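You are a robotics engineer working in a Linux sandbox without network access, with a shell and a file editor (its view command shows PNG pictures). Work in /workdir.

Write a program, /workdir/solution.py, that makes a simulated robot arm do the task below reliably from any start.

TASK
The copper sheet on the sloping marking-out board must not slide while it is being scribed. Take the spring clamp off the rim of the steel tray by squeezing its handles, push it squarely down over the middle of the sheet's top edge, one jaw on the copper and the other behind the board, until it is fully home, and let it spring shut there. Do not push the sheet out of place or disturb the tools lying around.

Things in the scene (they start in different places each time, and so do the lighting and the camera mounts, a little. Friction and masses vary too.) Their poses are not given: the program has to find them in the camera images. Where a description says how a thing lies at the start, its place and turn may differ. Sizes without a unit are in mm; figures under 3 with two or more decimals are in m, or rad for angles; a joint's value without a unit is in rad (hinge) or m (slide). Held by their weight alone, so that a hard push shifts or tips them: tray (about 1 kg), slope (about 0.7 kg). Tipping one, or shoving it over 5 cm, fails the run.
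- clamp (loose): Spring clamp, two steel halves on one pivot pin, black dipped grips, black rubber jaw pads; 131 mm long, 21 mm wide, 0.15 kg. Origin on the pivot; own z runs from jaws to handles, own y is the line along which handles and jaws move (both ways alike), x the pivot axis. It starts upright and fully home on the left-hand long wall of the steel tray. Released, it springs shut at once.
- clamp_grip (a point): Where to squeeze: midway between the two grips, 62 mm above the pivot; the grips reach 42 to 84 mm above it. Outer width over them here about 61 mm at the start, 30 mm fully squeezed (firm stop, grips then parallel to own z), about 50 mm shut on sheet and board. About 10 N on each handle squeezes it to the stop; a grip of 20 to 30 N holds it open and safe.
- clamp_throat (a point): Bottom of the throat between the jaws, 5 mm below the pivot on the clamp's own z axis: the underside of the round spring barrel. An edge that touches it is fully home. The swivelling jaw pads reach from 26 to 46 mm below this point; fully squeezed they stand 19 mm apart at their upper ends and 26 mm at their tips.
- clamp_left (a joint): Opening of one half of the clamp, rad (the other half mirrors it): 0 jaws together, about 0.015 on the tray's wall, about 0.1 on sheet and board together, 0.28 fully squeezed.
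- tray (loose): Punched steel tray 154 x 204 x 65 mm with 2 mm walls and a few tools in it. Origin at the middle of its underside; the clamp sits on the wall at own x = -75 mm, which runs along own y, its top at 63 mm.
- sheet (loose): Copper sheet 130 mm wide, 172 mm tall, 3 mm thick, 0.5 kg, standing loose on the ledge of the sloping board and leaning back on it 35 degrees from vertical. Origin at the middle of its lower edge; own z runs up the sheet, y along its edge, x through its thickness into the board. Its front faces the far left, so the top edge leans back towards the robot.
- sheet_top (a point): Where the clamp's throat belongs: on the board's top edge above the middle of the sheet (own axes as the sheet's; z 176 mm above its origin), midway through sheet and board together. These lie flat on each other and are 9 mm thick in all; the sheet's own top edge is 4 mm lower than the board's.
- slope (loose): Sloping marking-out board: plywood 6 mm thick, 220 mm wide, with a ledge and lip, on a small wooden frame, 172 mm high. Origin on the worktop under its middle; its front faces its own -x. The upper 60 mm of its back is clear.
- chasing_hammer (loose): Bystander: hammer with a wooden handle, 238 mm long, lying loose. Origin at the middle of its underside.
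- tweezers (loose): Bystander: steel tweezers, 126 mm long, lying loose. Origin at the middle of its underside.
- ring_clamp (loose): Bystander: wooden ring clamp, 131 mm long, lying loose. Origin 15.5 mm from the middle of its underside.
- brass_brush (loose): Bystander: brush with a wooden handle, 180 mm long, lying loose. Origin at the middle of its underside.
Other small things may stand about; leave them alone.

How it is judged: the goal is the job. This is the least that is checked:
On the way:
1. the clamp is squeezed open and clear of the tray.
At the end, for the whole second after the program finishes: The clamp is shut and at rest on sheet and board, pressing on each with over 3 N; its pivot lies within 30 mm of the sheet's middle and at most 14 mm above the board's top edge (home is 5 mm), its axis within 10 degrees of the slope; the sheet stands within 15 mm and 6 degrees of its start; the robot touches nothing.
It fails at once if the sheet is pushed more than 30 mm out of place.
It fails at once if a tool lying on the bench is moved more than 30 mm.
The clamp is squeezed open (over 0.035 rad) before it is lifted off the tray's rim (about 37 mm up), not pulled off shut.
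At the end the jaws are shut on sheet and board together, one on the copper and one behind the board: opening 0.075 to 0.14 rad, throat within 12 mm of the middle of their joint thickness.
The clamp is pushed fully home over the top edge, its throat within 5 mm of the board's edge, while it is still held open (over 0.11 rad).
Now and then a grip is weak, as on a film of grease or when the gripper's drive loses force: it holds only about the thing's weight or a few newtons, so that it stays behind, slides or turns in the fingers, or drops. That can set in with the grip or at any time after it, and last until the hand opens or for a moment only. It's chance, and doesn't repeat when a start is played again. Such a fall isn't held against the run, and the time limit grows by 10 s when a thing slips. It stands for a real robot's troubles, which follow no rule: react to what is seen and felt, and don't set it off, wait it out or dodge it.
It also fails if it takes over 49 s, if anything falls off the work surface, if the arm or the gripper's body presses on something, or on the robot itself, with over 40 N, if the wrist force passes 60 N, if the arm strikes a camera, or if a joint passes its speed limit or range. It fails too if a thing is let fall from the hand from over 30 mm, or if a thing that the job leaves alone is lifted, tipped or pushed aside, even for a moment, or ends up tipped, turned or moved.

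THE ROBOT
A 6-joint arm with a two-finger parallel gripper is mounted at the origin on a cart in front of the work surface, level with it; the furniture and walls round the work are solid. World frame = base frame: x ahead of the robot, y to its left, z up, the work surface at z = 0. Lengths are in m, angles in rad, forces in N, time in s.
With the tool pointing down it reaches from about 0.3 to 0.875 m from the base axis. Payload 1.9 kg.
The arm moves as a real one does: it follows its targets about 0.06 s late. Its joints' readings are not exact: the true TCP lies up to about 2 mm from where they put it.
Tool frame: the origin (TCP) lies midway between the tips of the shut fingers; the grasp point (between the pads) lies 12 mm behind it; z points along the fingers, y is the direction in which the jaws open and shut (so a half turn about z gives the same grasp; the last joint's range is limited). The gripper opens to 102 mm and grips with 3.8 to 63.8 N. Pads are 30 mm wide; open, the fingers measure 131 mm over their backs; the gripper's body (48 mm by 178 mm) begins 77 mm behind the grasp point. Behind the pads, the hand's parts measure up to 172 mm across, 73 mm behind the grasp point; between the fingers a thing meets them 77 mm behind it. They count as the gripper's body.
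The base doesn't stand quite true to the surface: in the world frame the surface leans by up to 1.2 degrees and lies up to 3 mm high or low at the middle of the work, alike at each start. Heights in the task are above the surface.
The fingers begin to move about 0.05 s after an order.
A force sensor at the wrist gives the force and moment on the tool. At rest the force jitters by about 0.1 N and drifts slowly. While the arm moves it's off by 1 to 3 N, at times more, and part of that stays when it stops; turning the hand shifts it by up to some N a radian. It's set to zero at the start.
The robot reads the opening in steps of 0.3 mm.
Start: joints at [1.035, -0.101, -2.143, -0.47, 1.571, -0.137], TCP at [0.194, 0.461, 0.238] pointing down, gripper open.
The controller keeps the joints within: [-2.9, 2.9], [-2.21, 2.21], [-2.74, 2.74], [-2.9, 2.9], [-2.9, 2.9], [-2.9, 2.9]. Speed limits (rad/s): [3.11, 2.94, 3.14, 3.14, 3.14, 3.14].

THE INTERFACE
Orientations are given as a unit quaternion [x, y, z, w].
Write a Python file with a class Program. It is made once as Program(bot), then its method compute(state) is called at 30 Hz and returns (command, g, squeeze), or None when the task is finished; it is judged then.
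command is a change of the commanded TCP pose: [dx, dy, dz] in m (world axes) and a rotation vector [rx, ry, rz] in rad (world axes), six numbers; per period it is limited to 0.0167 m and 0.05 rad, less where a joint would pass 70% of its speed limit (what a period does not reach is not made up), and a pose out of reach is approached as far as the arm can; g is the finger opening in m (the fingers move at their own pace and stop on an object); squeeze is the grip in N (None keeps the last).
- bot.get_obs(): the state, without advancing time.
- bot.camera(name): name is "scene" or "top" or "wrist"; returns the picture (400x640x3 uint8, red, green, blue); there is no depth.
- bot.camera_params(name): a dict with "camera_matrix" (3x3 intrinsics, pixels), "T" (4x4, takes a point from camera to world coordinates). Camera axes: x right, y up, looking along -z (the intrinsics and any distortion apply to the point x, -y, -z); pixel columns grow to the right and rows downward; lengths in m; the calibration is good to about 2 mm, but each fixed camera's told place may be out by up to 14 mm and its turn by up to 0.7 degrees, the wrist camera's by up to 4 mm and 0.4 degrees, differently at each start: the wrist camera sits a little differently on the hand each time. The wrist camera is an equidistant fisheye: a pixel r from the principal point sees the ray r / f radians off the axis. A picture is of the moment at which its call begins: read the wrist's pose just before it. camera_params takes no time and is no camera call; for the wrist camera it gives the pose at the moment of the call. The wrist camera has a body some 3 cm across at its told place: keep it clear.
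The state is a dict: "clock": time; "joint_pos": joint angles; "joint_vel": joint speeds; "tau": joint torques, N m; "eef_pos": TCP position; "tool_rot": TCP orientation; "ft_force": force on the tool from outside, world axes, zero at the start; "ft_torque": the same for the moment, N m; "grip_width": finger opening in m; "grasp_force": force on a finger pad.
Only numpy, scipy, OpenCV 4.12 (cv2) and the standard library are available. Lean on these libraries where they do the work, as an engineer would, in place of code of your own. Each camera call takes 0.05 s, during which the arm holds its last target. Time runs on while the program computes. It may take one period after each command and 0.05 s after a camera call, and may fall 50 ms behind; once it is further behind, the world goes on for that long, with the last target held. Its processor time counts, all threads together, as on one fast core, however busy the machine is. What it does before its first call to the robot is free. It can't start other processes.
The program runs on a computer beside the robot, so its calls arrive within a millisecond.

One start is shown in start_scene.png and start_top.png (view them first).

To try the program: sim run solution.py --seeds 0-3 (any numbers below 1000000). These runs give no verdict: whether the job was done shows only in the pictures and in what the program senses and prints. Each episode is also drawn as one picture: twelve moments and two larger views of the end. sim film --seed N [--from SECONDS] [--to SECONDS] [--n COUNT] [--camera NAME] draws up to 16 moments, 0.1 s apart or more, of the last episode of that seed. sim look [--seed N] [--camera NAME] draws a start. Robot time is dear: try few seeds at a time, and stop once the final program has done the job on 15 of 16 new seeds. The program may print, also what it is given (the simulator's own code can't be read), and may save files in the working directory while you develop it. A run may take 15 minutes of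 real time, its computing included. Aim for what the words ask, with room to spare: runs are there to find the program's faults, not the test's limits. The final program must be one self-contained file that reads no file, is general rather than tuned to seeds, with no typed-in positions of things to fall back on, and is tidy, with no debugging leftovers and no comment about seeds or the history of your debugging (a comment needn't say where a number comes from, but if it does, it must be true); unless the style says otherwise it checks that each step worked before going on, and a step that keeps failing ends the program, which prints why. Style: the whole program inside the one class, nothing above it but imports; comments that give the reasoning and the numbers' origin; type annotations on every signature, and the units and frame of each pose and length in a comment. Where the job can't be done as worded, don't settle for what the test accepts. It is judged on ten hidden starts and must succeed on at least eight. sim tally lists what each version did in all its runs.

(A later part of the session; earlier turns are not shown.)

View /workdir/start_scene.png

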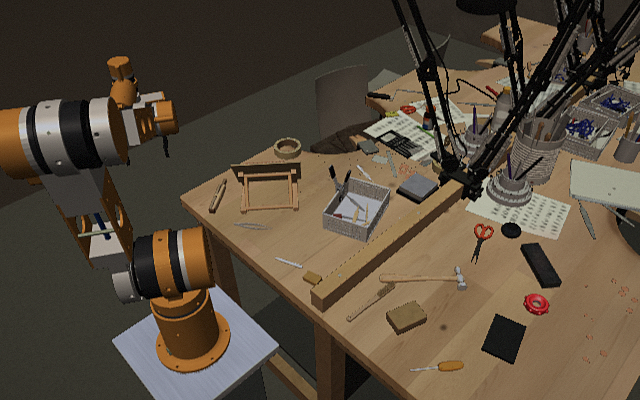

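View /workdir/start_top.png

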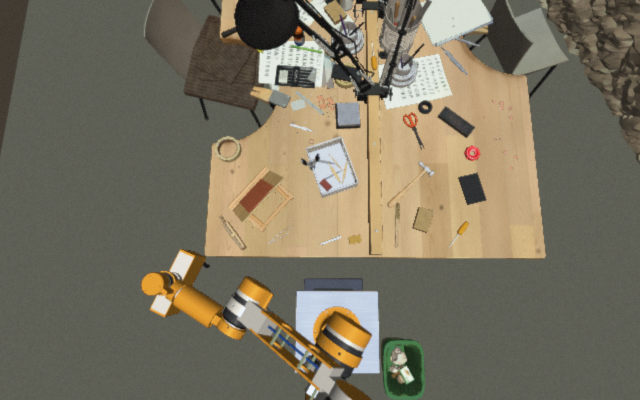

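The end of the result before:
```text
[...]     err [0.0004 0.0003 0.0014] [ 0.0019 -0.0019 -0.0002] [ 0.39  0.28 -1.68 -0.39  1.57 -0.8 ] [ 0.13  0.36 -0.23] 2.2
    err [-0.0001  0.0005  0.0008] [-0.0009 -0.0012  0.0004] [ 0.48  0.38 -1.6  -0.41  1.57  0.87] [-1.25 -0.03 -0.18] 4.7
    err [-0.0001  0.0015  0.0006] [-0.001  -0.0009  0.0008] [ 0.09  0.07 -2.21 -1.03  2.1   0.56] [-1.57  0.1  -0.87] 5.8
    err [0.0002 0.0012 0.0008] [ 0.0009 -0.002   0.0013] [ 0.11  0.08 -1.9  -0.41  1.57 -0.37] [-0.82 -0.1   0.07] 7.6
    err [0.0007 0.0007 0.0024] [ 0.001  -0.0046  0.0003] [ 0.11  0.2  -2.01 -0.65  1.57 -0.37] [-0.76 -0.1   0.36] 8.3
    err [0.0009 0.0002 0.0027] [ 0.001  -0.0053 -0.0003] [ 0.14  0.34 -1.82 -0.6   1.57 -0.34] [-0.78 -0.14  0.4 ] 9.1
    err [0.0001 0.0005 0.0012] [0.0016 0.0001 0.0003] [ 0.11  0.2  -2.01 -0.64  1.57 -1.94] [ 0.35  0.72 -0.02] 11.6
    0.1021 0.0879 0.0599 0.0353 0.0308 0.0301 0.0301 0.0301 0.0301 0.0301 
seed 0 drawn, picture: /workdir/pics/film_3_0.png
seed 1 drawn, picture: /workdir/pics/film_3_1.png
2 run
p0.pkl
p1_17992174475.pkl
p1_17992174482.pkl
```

```bash
cd /workdir; cat > show.py <<'E'
import cv2,numpy as np,pickle,sys
r=pickle.load(open(sys.argv[1],'rb'))
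ims=[]
for x in r:
    if x['n']!='wrist' or x['tag']=='start': continue
    im=x['im'][...,::-1].copy(); cv2.putText(im,x['tag'],(5,390),0,0.7,(255,255,255),2); ims.append(im)
while len(ims)%3: ims.append(ims[0]*0)
cv2.imwrite(sys.argv[2],np.vstack([np.hstack(ims[i:i+3]) for i in range(0,len(ims),3)]))
E
python3 show.py d/p1_*475.pkl m.png; python3 show.py d/p1_*482.pkl m2.png
```

View /workdir/m.png

View /workdir/m2.png

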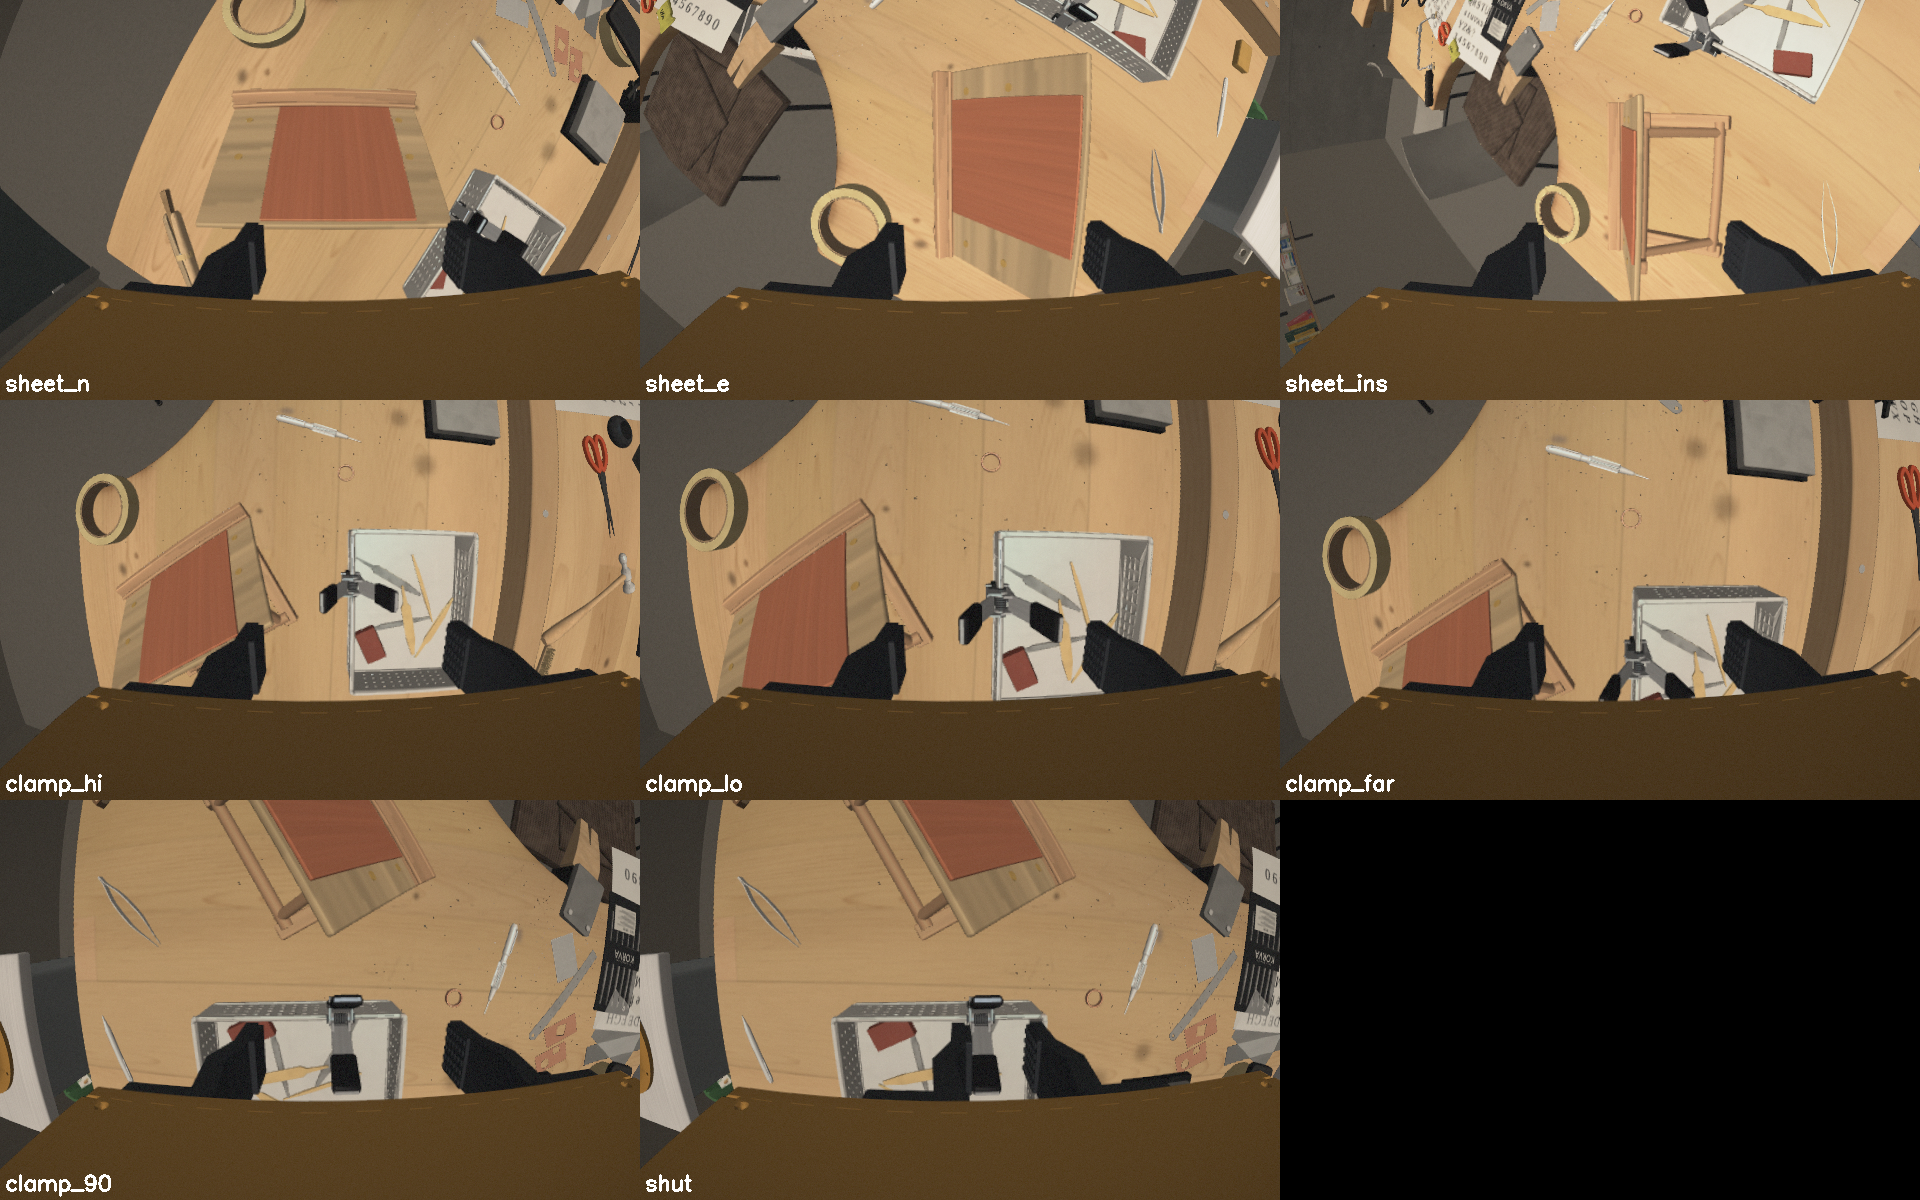

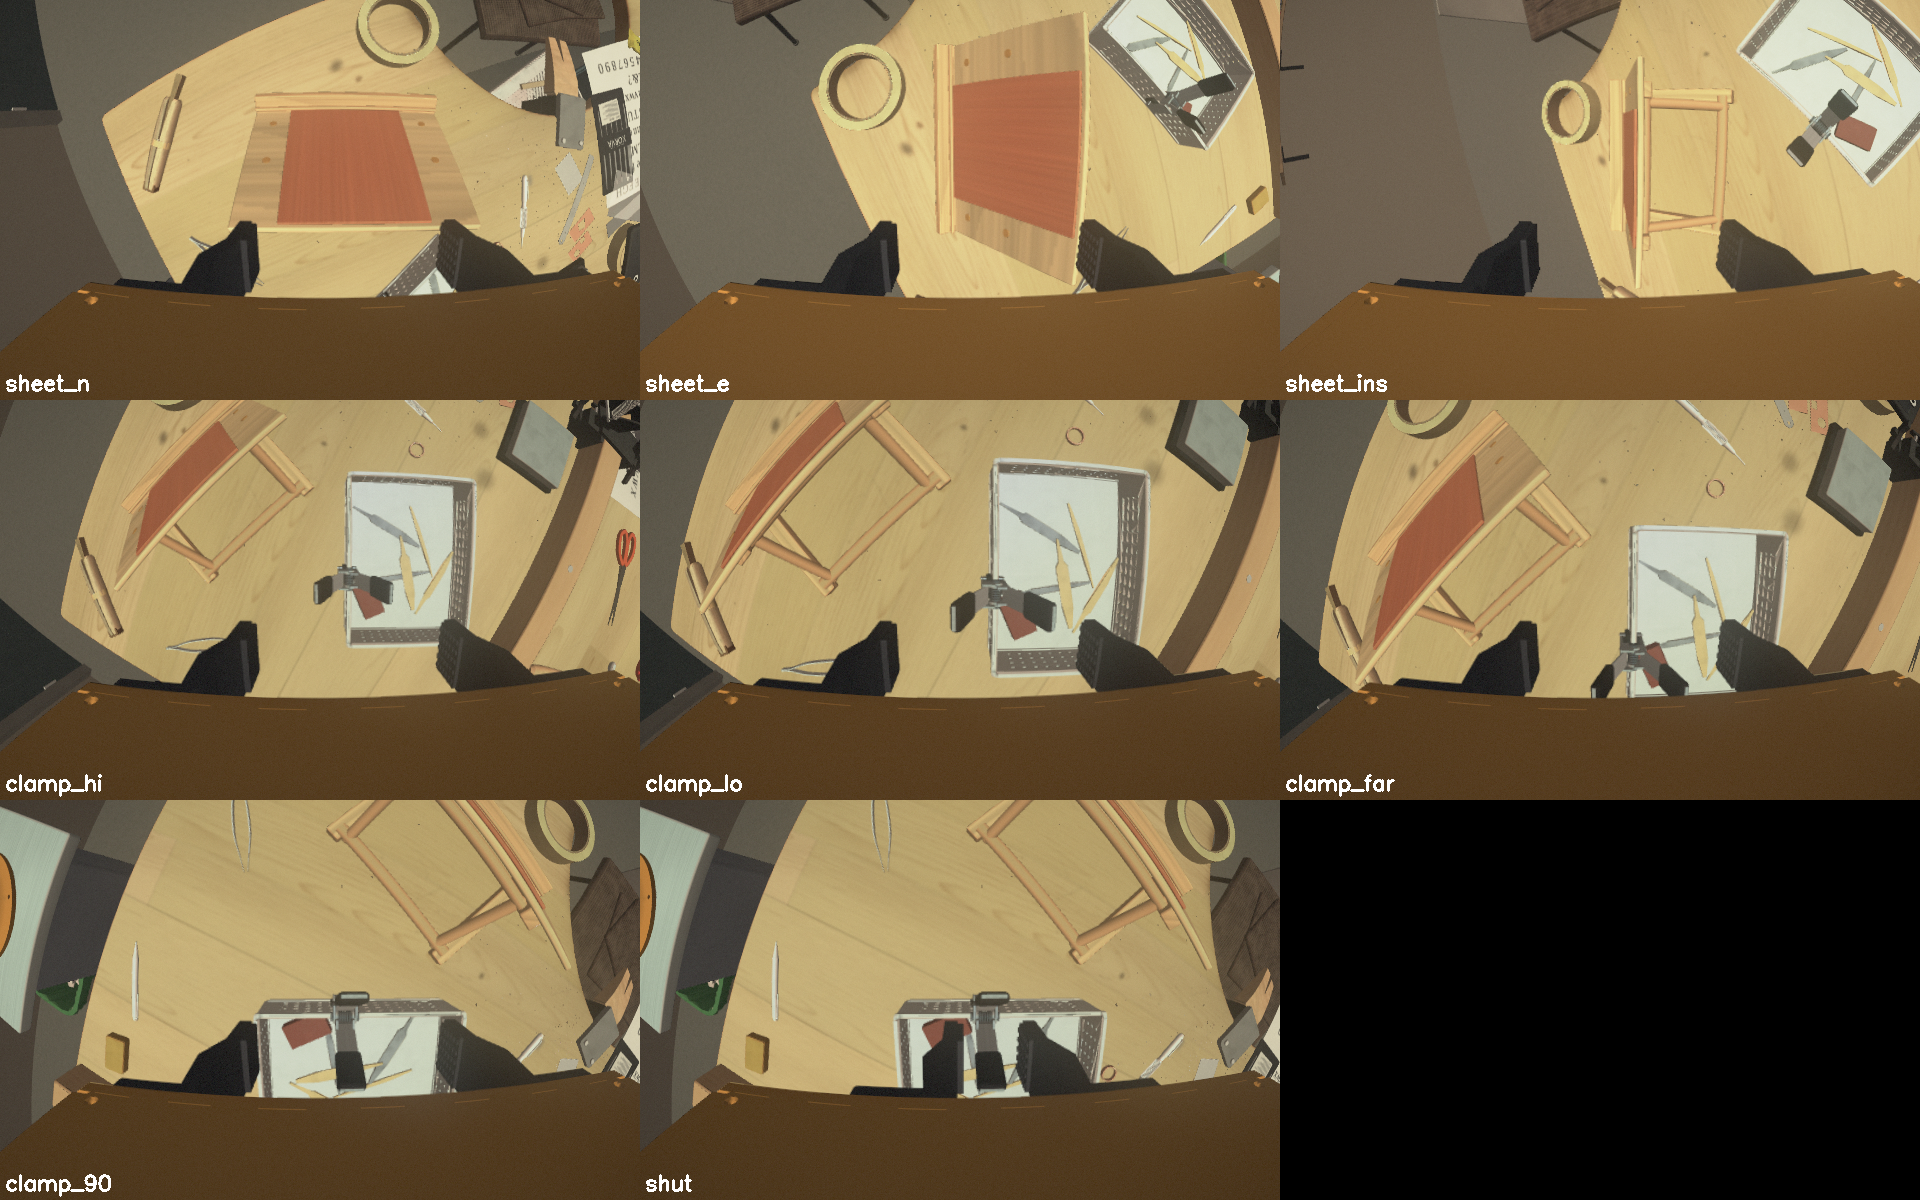

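```bash
cd /workdir; cat > t2.py <<'E'
import cv2,numpy as np,pickle,glob
from scipy.spatial.transform import Rotation as Rot
np.set_printoptions(precision=4,suppress=True)
rows=[]
for f in sorted(glob.glob('d/p1_*')):
    r=pickle.load(open(f,'rb'))
    for x in r[2:5]:
        R=Rot.from_quat(x['st']['tool_rot']).as_matrix()
        print(x['tag'],R.T@(x['T'][:3,3]-x['st']['eef_pos']),Rot.from_matrix(R.T@x['T'][:3,:3]).as_euler('xyz',degrees=True),x['K'][[0,0,1],[0,2,2]])
    d={x['tag']:x['im'][...,::-1] for x in r}
    z=lambda im,u,v,w=160,h=120:cv2.resize(im[v:v+h,u:u+w],None,fx=4,fy=4,interpolation=cv2.INTER_CUBIC)
    g=lambda im:(255*(im/255.)**0.6).astype(np.uint8)
    rows.append(np.hstack([g(z(d['clamp_lo'],290,150)),g(z(d['clamp_90'],270,180)),z(d['sheet_e'],380,40)]))
cv2.imwrite('m.png',np.vstack(rows))
E
python3 t2.py
```

View /workdir/m.png

```text
start [ 0.0664 -0.0172 -0.1709] [166.7656  -0.015   90.0205] [330.5226 319.9116 198.0401]
sheet_n [ 0.0664 -0.0172 -0.1709] [166.7661  -0.014   90.0172] [330.5226 319.9116 198.0401]
sheet_e [ 0.0664 -0.0172 -0.1709] [166.7668  -0.0124  90.0187] [330.5226 319.9116 198.0401]
start [ 0.0664 -0.0172 -0.1708] [166.766   -0.0145  90.0192] [330.5226 319.9116 198.0401]
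sheet_n [ 0.0664 -0.0172 -0.1708] [166.7652  -0.0153  90.0203] [330.5226 319.9116 198.0401]
sheet_e [ 0.0664 -0.0172 -0.1709] [166.7655  -0.0133  90.021 ] [330.5226 319.9116 198.0401]
```

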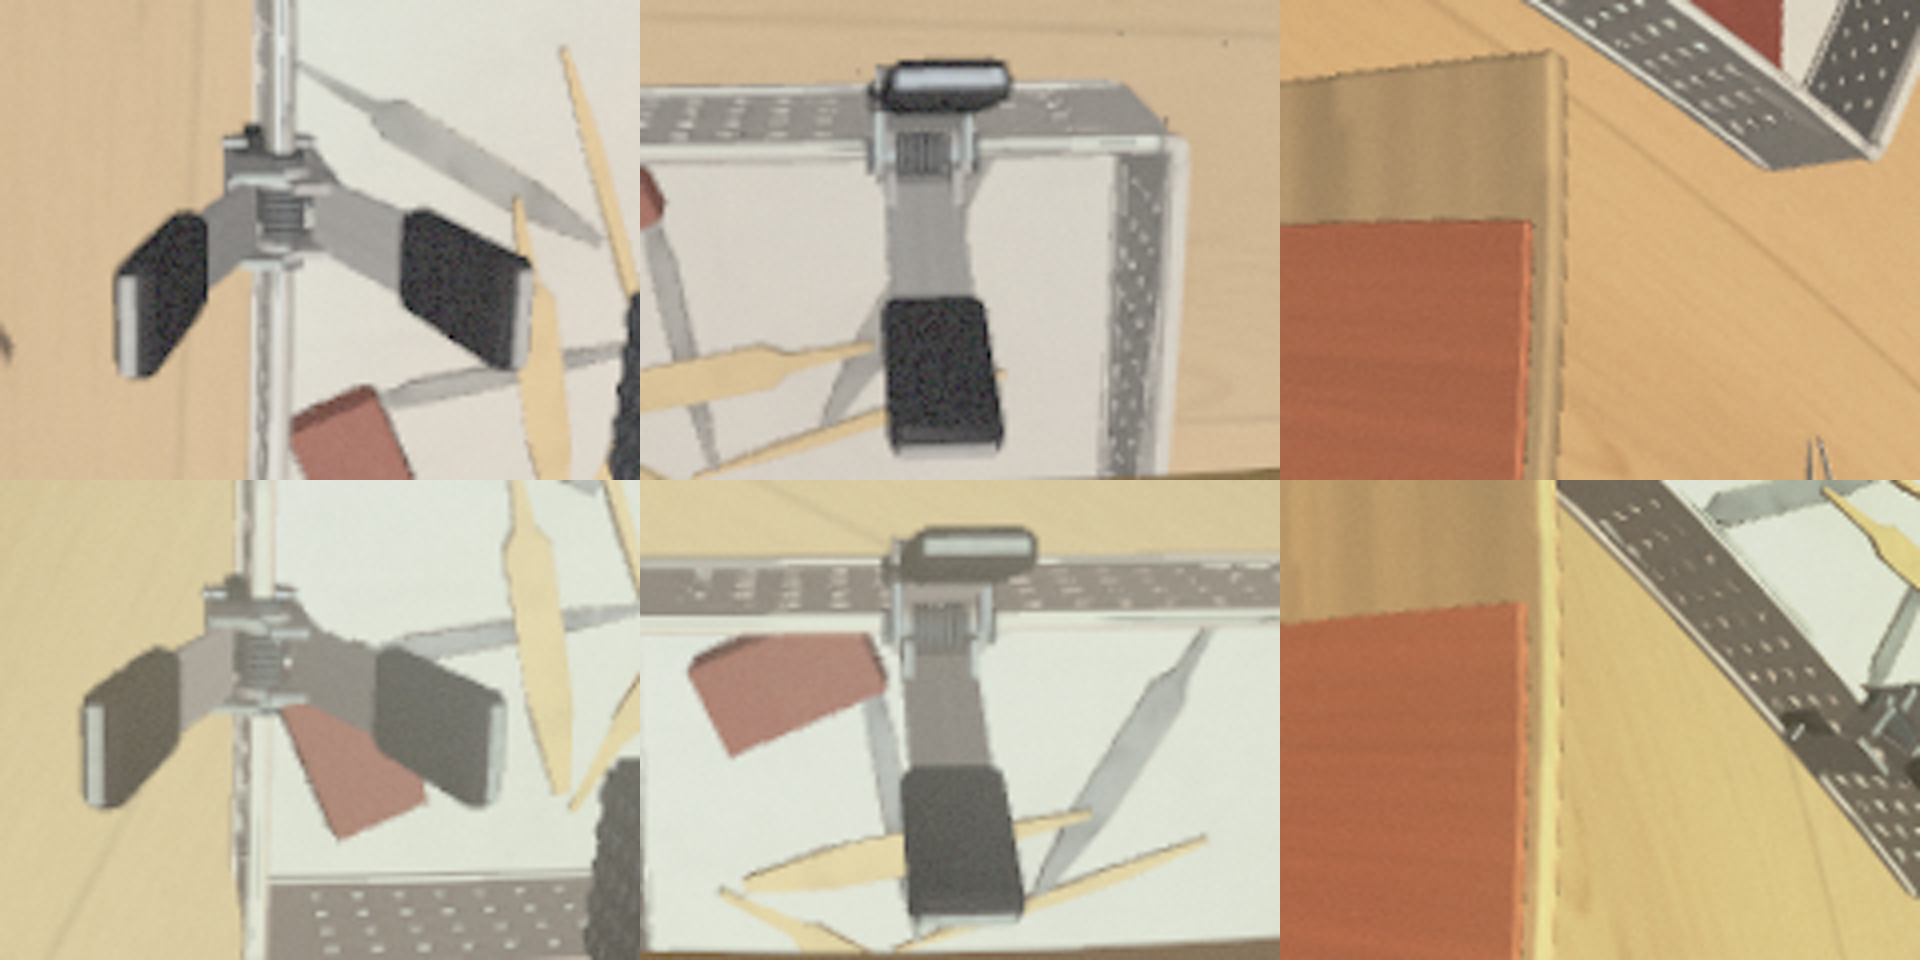

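```bash
cd /workdir; cat > vis.py <<'E'
import cv2,numpy as np,pickle,glob
from scipy.spatial.transform import Rotation as Rot
from scipy.optimize import least_squares
from scipy.ndimage import map_coordinates
np.set_printoptions(precision=4,suppress=True,linewidth=150)
def H(R,p):
    T=np.eye(4);T[:3,:3]=R;T[:3,3]=p;return T
def X(v): return H(Rot.from_rotvec(v[3:]).as_matrix(),v[:3])
def tool(x): return H(Rot.from_quat(x['st']['tool_rot']).as_matrix(),x['st']['eef_pos'])
def proj(K,T,P):
    c=(P-T[:3,3])@T[:3,:3]; r=np.hypot(c[:,0],c[:,1]); k=np.arctan2(r,-c[:,2])/np.maximum(r,1e-9)*K[0,0]
    return np.c_[K[0,2]+k*c[:,0],K[1,2]-k*c[:,1]]
def ray(K,T,uv):
    d=(np.atleast_2d(uv)-K[:2,2])/K[0,0]; th=np.linalg.norm(d,axis=1); s=np.sinc(th/np.pi)
    return np.c_[d[:,0]*s,-d[:,1]*s,-np.cos(th)]@T[:3,:3].T
def ap(T,P): return P@T[:3,:3].T+T[:3,3]
def sheetpose(p,yaw):
    n=np.array([np.cos(yaw),np.sin(yaw),0]);Z=np.array([0,0,1.]);t=np.radians(35)
    up=np.cos(t)*Z-np.sin(t)*n; x=-np.cos(t)*n-np.sin(t)*Z
    return H(np.c_[x,np.cross(up,x),up],p)
def sheet_edges(c):
    # c camera in sheet_top frame
    P=[];N=[]
    for y in np.linspace(-.058,.058,24): P.append([-.0015 if c[2]>-.004 else -.0045,y,-.004]);N.append([0,0,1])
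    for s in(-1,1):
        for z in np.linspace(-.012,-.15,20): P.append([-.0015 if c[1]*s>.065 else -.0045,s*.065,z]);N.append([0,s,0])
    P=np.array(P);N=np.array(N,float)
    return P,N,np.cross(N,[1,0,0])
def search(F,uv,n,r):
    t=np.arange(-r-1,r+1.01,0.25)
    q=uv[:,None]+t[None,:,None]*n[:,None]
    tt=np.c_[-n[:,1],n[:,0]]
    v=sum(map_coordinates(F,[q[...,1]+k*tt[:,1:2],q[...,0]+k*tt[:,:1]],order=1,mode='nearest') for k in(-1,0,1))/3
    g=v[:,:-8]-v[:,8:]; k=g.argmax(1); pk=g.max(1)
    w=np.clip(g-0.5*pk[:,None],0,None)*(abs(np.arange(g.shape[1])-k[:,None])<9)+1e-12
    off=(w*t[4:-4]).sum(1)/w.sum(1)
    return uv+off[:,None]*n,pk
def fitsheet(views,S0,M0=np.zeros(6),sm=(.003,.005),it=(25,12,6,3,3),verb=False):
    x=np.r_[np.zeros(6),M0]
    for v in views:
        f=np.log(v['im'].astype(np.float32)+4); v['F']=cv2.GaussianBlur(f[...,0]-f[...,1],(0,0),0.6); v['G']=f[...,1]
    for r in it:
        obs=[]
        for v in views:
            S=S0@X(x[:6]);T=v['T']@X(x[6:])
            P,N,Tn=sheet_edges((np.linalg.inv(S)@T)[:3,3])
            uv=proj(v['K'],T,ap(S,P)); t=proj(v['K'],T,ap(S,P+Tn*1e-3))-uv; n=np.c_[-t[:,1],t[:,0]]; n/=np.linalg.norm(n,axis=1)[:,None]
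            n*=np.sign(((proj(v['K'],T,ap(S,P+N*1e-3))-uv)*n).sum(1))[:,None]
            q,pk=search(v['F'],uv,n,r)
            ok=(pk>.12)&(uv[:,1]>3)&(uv[:,1]<280)
            for d in(-3,3): ok&=map_coordinates(v['G'],(q+d*n).T[::-1],order=1)>np.log(55)
            obs.append((v,P[ok],q[ok],n[ok]))
        def res(x):
            S=S0@X(x[:6])
            e=[((proj(v['K'],v['T']@X(x[6:]),ap(S,P))-q)*n).sum(1)/.5 for v,P,q,n in obs]
            return np.concatenate(e+[(x[6:9]-M0[:3])/sm[0],(x[9:]-M0[3:])/sm[1],[(S[2,2]-np.cos(np.radians(35)))/.008,S[2,1]/.015]])
        o=least_squares(res,x,loss='soft_l1',x_scale=.001);x=o.x
    if verb:
        k=0
        for v,P,q,n in obs:
            e=o.fun[k:k+len(P)]*.5;k+=len(P);print('   ',v['tag'],len(P),np.median(abs(e)).round(2),e.mean().round(2))
    return S0@X(x[:6]),x[6:]
if __name__=='__main__':
  for f,(p,yaw) in zip(sorted(glob.glob('d/p1_*')),[([.577,.2645,.172],.538),([.570,.305,.172],1.183)]):
    r=pickle.load(open(f,'rb'));d={x['tag']:x for x in r}
    S0,_=fitsheet([d['sheet_n'],d['sheet_e']],sheetpose(p,yaw))
    for tags in (['sheet_n'],['sheet_e'],['sheet_n','sheet_e'],['sheet_n','sheet_e','sheet_ins'],['sheet_n','sheet_e','sheet_ins','clamp_hi','clamp_far','clamp_90']):
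        S,M=fitsheet([d[t] for t in tags],S0,it=(8,4,3,3),verb=len(tags)>3)
        print(tags,S[:3,3]*1e3,np.degrees([np.arccos(S[2,2]),S[2,1],np.arctan2(-S[1,0],-S[0,0])]).round(2),(M[:3]*1e3).round(1),np.degrees(M[3:]).round(2))
E
python3 vis.py; python3 -c "
import cv2,pickle,glob,numpy as np
rows=[]
for f in sorted(glob.glob('d/p1_*')):
    d={x['tag']:x['im'][...,::-1] for x in pickle.load(open(f,'rb'))}
    z=lambda im,u,v:cv2.resize((255*(im[v:v+100,u:u+100]/255.)**.5).astype(np.uint8),None,fx=6,fy=6,interpolation=cv2.INTER_CUBIC)
    rows.append(np.hstack([z(d['sheet_ins'],190,205),z(d['sheet_ins'],420,205),z(d['shut'],290,205)]))
cv2.imwrite('m.png',np.vstack(rows))"
```

View /workdir/m.png

```text
['sheet_n'] [561.6833 258.2165 167.4808] [34.69  0.64 31.2 ] [-0. -0.  0.] [0.04 0.06 0.01]
['sheet_e'] [558.9796 261.2731 167.3673] [35.04  0.93 31.41] [-0.  0. -0.] [-0.07 -0.01 -0.  ]
['sheet_n', 'sheet_e'] [561.987  260.6551 167.5947] [34.71  0.89 31.34] [-2.9  1.7  0.3] [-0.01 -0.17 -0.03]
['sheet_n', 'sheet_e', 'sheet_ins'] [561.9589 260.9562 169.1654] [34.55  1.14 31.54] [-3.   0.7  1.5] [ 0.14 -0.18 -0.16]
    sheet_n 64 0.3 0.15
    sheet_e 64 0.08 0.04
    sheet_ins 64 0.15 -0.04
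    clamp_hi 57 0.26 0.11
    clamp_far 13 0.43 0.38
    clamp_90 30 0.17 0.16
['sheet_n', 'sheet_e', 'sheet_ins', 'clamp_hi', 'clamp_far', 'clamp_90'] [561.8408 261.4541 169.2597] [34.74  1.4  31.89] [-3.4  1.4  1.2] [ 0.01 -0.23 -0.37]
['sheet_n'] [574.4198 282.8074 166.6736] [34.21  0.48 68.48] [-0. -0. -0.] [0.07 0.05 0.01]
['sheet_e'] [575.5122 285.0745 166.9921] [34.36  0.57 68.6 ] [ 0. -0. -0.] [-0.05  0.06  0.01]
['sheet_n', 'sheet_e'] [576.1934 283.0516 167.0657] [34.14  0.6  68.55] [1.  0.8 0.2] [ 0.06 -0.08 -0.01]
['sheet_n', 'sheet_e', 'sheet_ins'] [576.0412 283.1603 167.12  ] [34.06  0.67 68.52] [1.  0.8 0.1] [ 0.09 -0.06 -0.13]
    sheet_n 64 0.21 0.21
    sheet_e 64 0.2 0.11
    sheet_ins 64 0.08 -0.1
    clamp_hi 64 0.12 0.0
    clamp_far 64 0.19 0.28
    clamp_90 36 0.2 0.24
['sheet_n', 'sheet_e', 'sheet_ins', 'clamp_hi', 'clamp_far', 'clamp_90'] [575.4678 283.4432 167.3655] [34.17  0.83 68.47] [ 2.1  0.2 -0.5] [ 0.23  0.17 -0.43]
```

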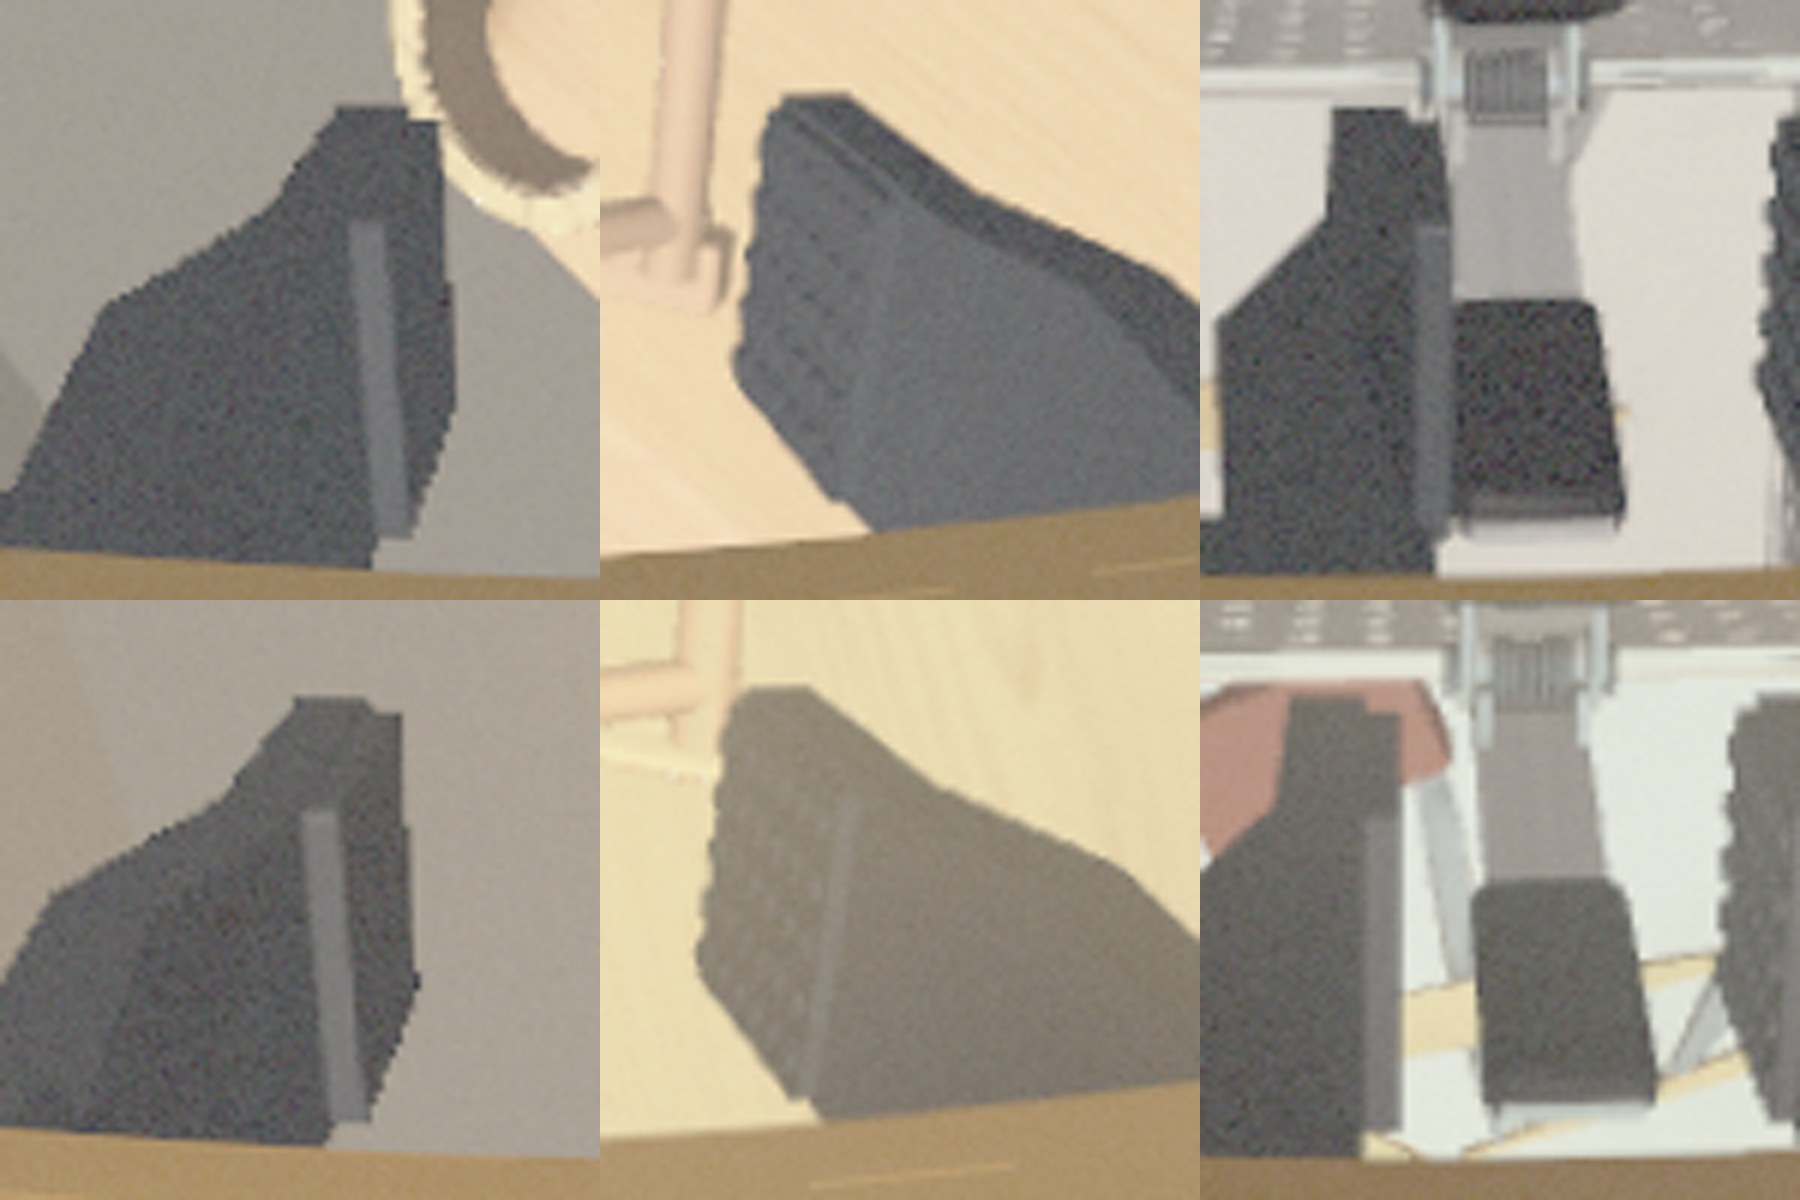

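```bash
cd /workdir; cat > t3.py <<'E'
from vis import *
def grips(a,dims):
    w,y0,y1,z0,z1=dims
    out=[]
    for s in(-1,1):
        B=np.array([[x,s*y,z] for x in(-w,w) for y in(y0,y1) for z in(z0,z1)])
        out.append(Rot.from_rotvec([-s*(0.28-a),0,0]).apply(B))
    return out
rows=[]
for f,(p,yaw),(c,cy),fp in zip(sorted(glob.glob('d/p1_*')),[([.577,.2645,.172],.538),([.570,.305,.172],1.183)],[([.6266,.1168],.035),([.5595,.1289],.477)],[[(190+440/6,205+130/6),(190+457/6,205+400/6),(420+135/6,205+362/6)],[(190+402/6,205+120/6),(190+420/6,205+385/6),(420+98/6,205+360/6)]]):
    r=pickle.load(open(f,'rb'));d={x['tag']:x for x in r}
    S0,_=fitsheet([d['sheet_n'],d['sheet_e']],sheetpose(p,yaw))
    S,M=fitsheet([d[t] for t in ['sheet_n','sheet_e','sheet_ins']],S0,it=(8,4,3,3))
    v=d['sheet_ins'];T=np.linalg.inv(tool(v))@v['T']@X(M);rr=ray(v['K'],T,np.array(fp)-.5)
    print('fingers',(T[:3,3]+rr*(-T[2,3]/rr[:,2:]))*1e3)
    up=S[:3,:3]@np.array([-np.sin(np.radians(35)),0,np.cos(np.radians(35))]);print('normal',up)
    z=S[2,3]-.172+.068-((np.array(c)-S[:2,3])@up[:2])
    C0=H(Rot.from_rotvec(np.cross([0,0,1],up)).as_matrix()@Rot.from_euler('z',cy).as_matrix(),[*c,z])
    vs=[d[t] for t in('clamp_hi','clamp_lo','clamp_90')]
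    for v in vs: v['L']=-cv2.GaussianBlur(np.log(v['im'].max(2).astype(np.float32)+15),(0,0),.6)
    D0=np.array([.0105,.009,.015,.042,.084]);x=np.zeros(11)
    for it,rad in enumerate((14,8,5,3,3,3)):
        obs=[]
        for v in vs:
            T=v['T']@X(M)
            for gi,B in enumerate(grips(.015,D0+x[6:])):
                uv=proj(v['K'],T,ap(C0@X(x[:6]),B));h=cv2.convexHull(uv.astype(np.float32),returnPoints=False).ravel()
                for i,j in zip(h,np.roll(h,-1)):
                    L=np.linalg.norm(uv[j]-uv[i])
                    if L<8: continue
                    t=np.linspace(.2,.8,int(L/3))[:,None];n=(uv[j]-uv[i])[::-1]*[1,-1]/L;n=np.tile(n,(len(t),1))
                    q,pk=search(v['L'],uv[i]*(1-t)+uv[j]*t,n,rad);ok=pk>.15
                    obs.append((v,gi,i,j,t[ok],q[ok],n[ok]))
        def res(x):
            G=grips(.015,D0+x[6:]);C=C0@X(x[:6])
            return np.concatenate([((proj(v['K'],v['T']@X(M),ap(C,G[gi][i]*(1-t)+G[gi][j]*t))-q)*n).sum(1)/.5 for v,gi,i,j,t,q,n in obs]+[x[3:5]/.01,x[2:3]/(.0003 if it<3 else .003),x[6:]/(.00005 if it<3 else .001)])
        o=least_squares(res,x,loss='soft_l1',x_scale=.001);x=o.x
    print(x[:3]*1e3,np.degrees(x[3:6]),(D0+x[6:])*1e3,np.median(abs(o.fun))/2,(C0@X(x[:6]))[:3,3])
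    row=[]
    for v in vs:
        im=cv2.resize(v['im'][...,::-1],None,fx=5,fy=5,interpolation=cv2.INTER_CUBIC)
        for B in grips(.015,D0+x[6:]):
            uv=proj(v['K'],v['T']@X(M),ap(C0@X(x[:6]),B));cv2.polylines(im,[cv2.convexHull((uv*5+2).astype(np.int32))],True,(0,255,0))
        row.append(im[150*5:300*5,300*5:425*5])
    rows.append(np.hstack(row))
cv2.imwrite('m.png',np.vstack(rows))
E
python3 t3.py
```

View /workdir/m.png

```text
fingers [[ 11.5933 -51.3117   0.    ]
 [-15.9264 -51.2591   0.    ]
 [-13.8991  53.3562   0.    ]]
normal [-0.0032  0.0212  0.9998]
[-2.2058 -6.7447 -0.6398] [-1.8415  0.2934  1.4424] [10.0834 19.3541 22.1008 41.4447 87.1206] 0.1994680623490007 [0.6246 0.11   0.0679]
fingers [[ 12.5024 -50.9253   0.    ]
 [-14.247  -50.8908   0.    ]
 [-13.2033  52.3531   0.    ]]
normal [-0.0047  0.0196  0.9998]
[ 5.3083 -8.8264 -1.8594] [3.8662 0.3275 0.549 ] [ 9.3829  5.8497 14.2313 39.3552 84.3493] 0.7318509487875602 [0.5683 0.1235 0.0644]
```

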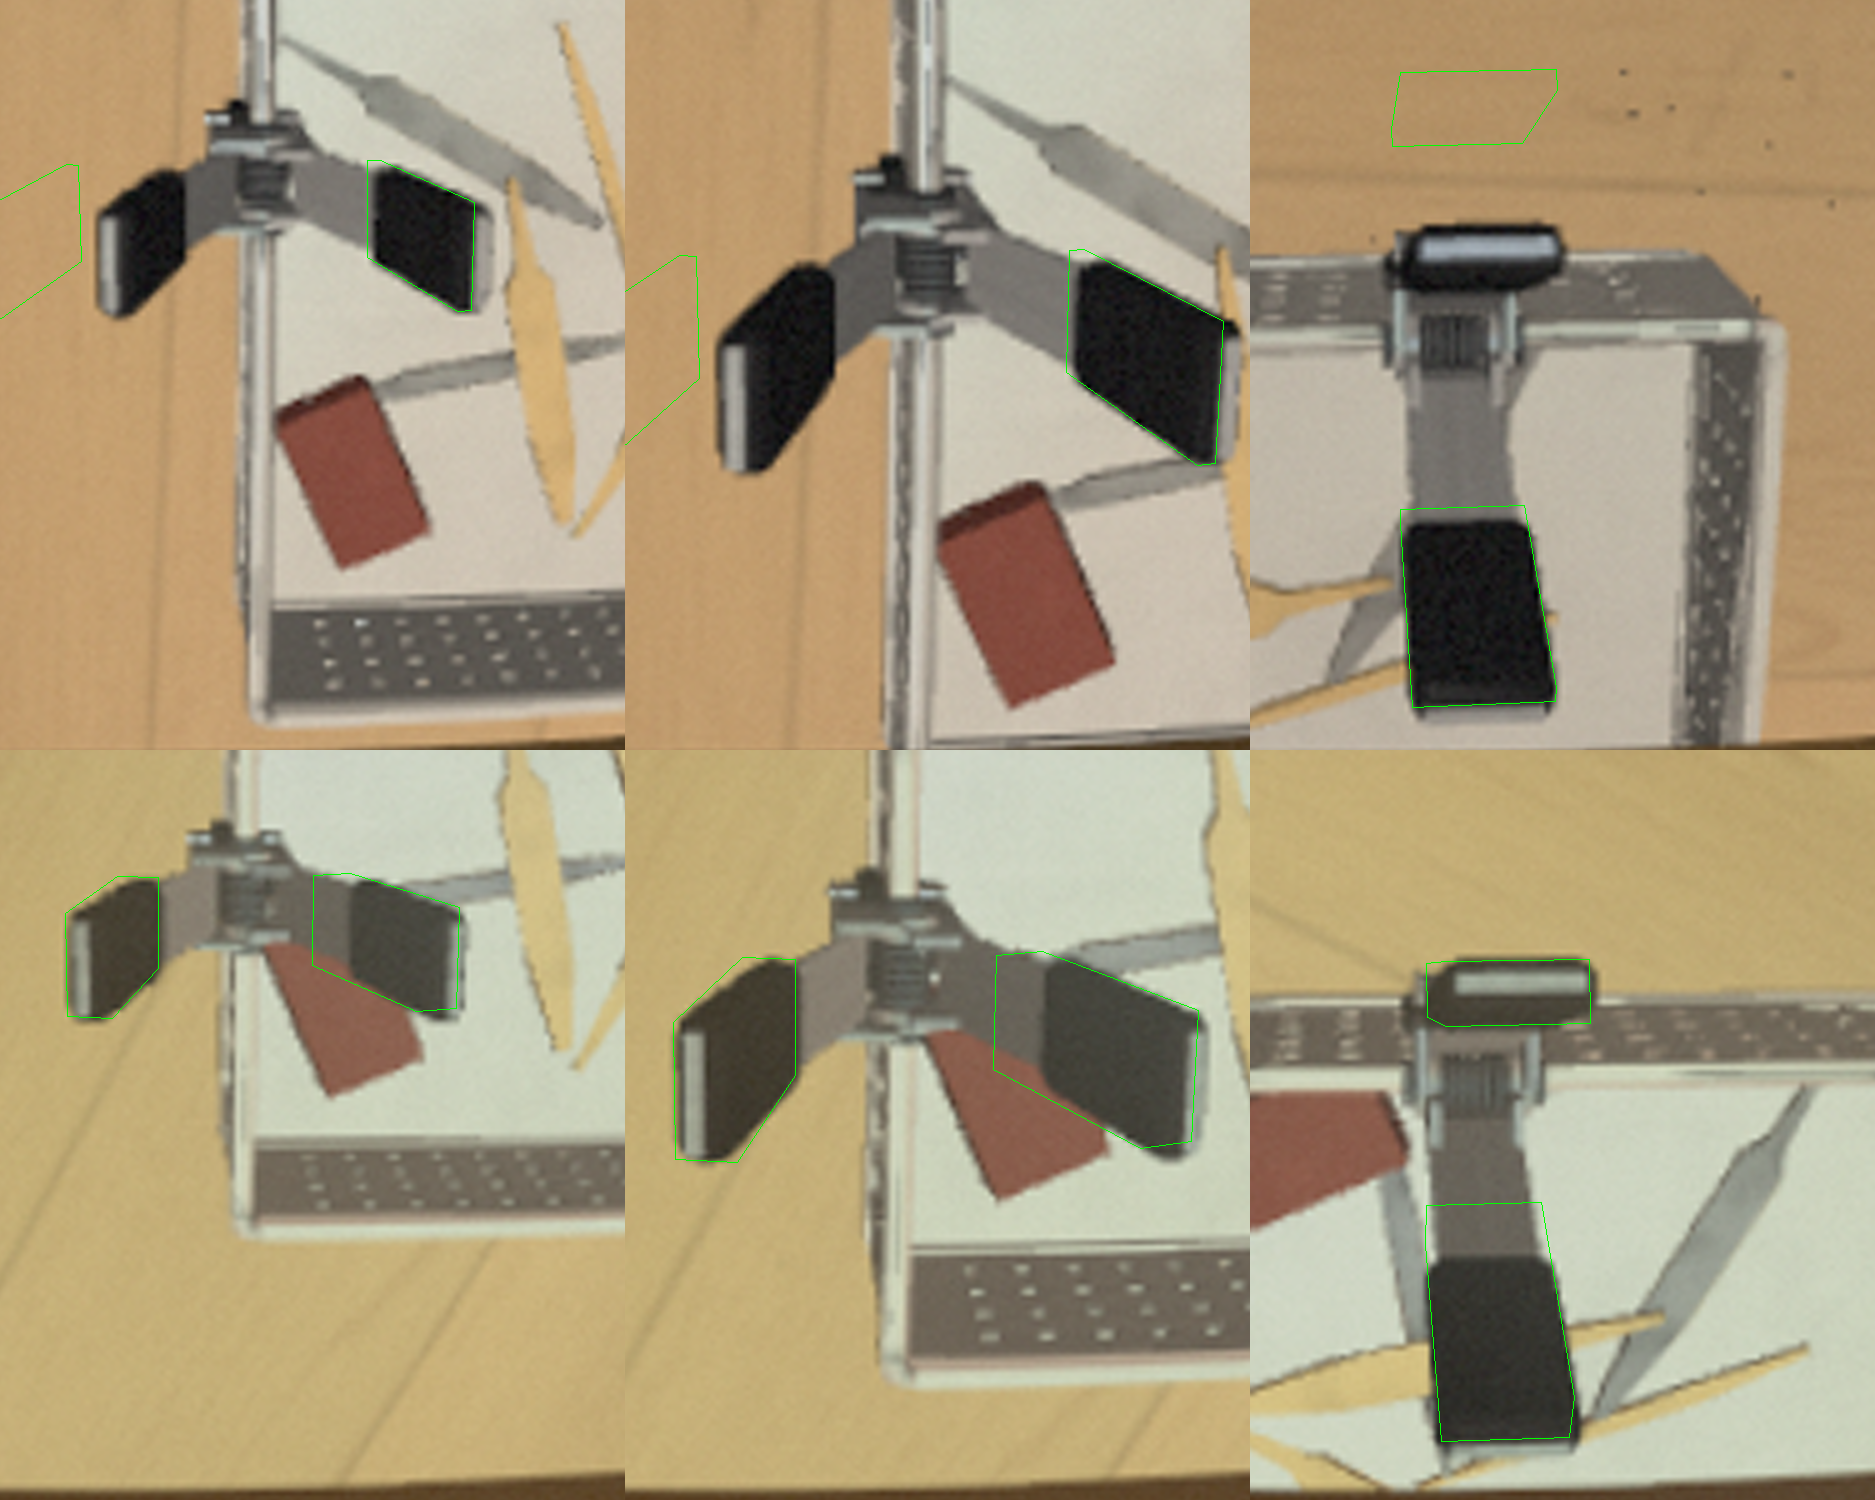

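```bash
cd /workdir; mkdir -p tops; for s in $(seq 0 39); do f=$(sim look --seed $s --camera top | awk '{print $2}'); mv $f tops/$s.png; done
cat > t4.py <<'E'
from vis import *
f=sorted(glob.glob('d/p1_*'))
r=pickle.load(open(f[0],'rb'));d={x['tag']:x for x in r}
print(r[0]['T'],pickle.load(open(f[1],'rb'))[0]['T'])
v=d['sheet_ins'];T=np.linalg.inv(tool(v))@v['T']@X(np.array([-.003,.0007,.0015,.002,-.003,-.003]))
pts=np.array([(190+335/6,205+107/6),(190+272/6,205+205/6),(190+105/6,205+310/6),(190,205+495/6),(420+250/6,205+95/6),(420+375/6,205+190/6),(420+565/6,205+275/6),(420+290/6,205+205/6),(128,283),(590,270)])
rr=ray(v['K'],T,pts-.5)
for xx in (.015,.012): print((T[:3,3]+rr*((xx-T[0,3])/rr[:,:1]))*1e3)
ims=[cv2.resize(cv2.imread(f'tops/{i}.png')[120:260,200:380],None,fx=1.33,fy=1.33,interpolation=cv2.INTER_CUBIC) for i in range(40)]
cv2.imwrite('m.png',np.vstack([np.hstack(ims[i:i+8]) for i in range(0,40,8)]))
E
python3 t4.py
```

View /workdir/m.png

```text
[[-0.0031  0.984  -0.1784  0.2793]
 [-0.9999 -0.0003  0.0161  0.0905]
 [ 0.0158  0.1784  0.9838  1.4173]
 [ 0.      0.      0.      1.    ]] [[-0.0189  0.9878 -0.1549  0.2693]
 [-0.9997 -0.0167  0.0154  0.0827]
 [ 0.0126  0.1551  0.9878  1.4065]
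 [ 0.      0.      0.      1.    ]]
[[ 15.     -60.082   -4.3787]
 [ 15.     -59.6027 -30.1334]
 [ 15.     -66.3553 -51.7084]
 [ 15.     -64.0183 -78.6551]
 [ 15.      60.4182  -4.0662]
 [ 15.      60.224  -31.3072]
 [ 15.      66.9004 -51.6599]
 [ 15.      50.9508 -33.8788]
 [ 15.     -88.9776 -79.4438]
 [ 15.      91.6349 -79.1633]]
[[ 12.     -62.3619   5.2184]
 [ 12.     -61.8551 -22.0096]
 [ 12.     -68.994  -44.8187]
 [ 12.     -66.5233 -73.3068]
 [ 12.      65.0312   5.5487]
 [ 12.      64.8259 -23.2506]
 [ 12.      71.8842 -44.7675]
 [ 12.      55.0222 -25.9692]
 [ 12.     -92.9103 -74.1406]
 [ 12.      98.0336 -73.8441]]
```

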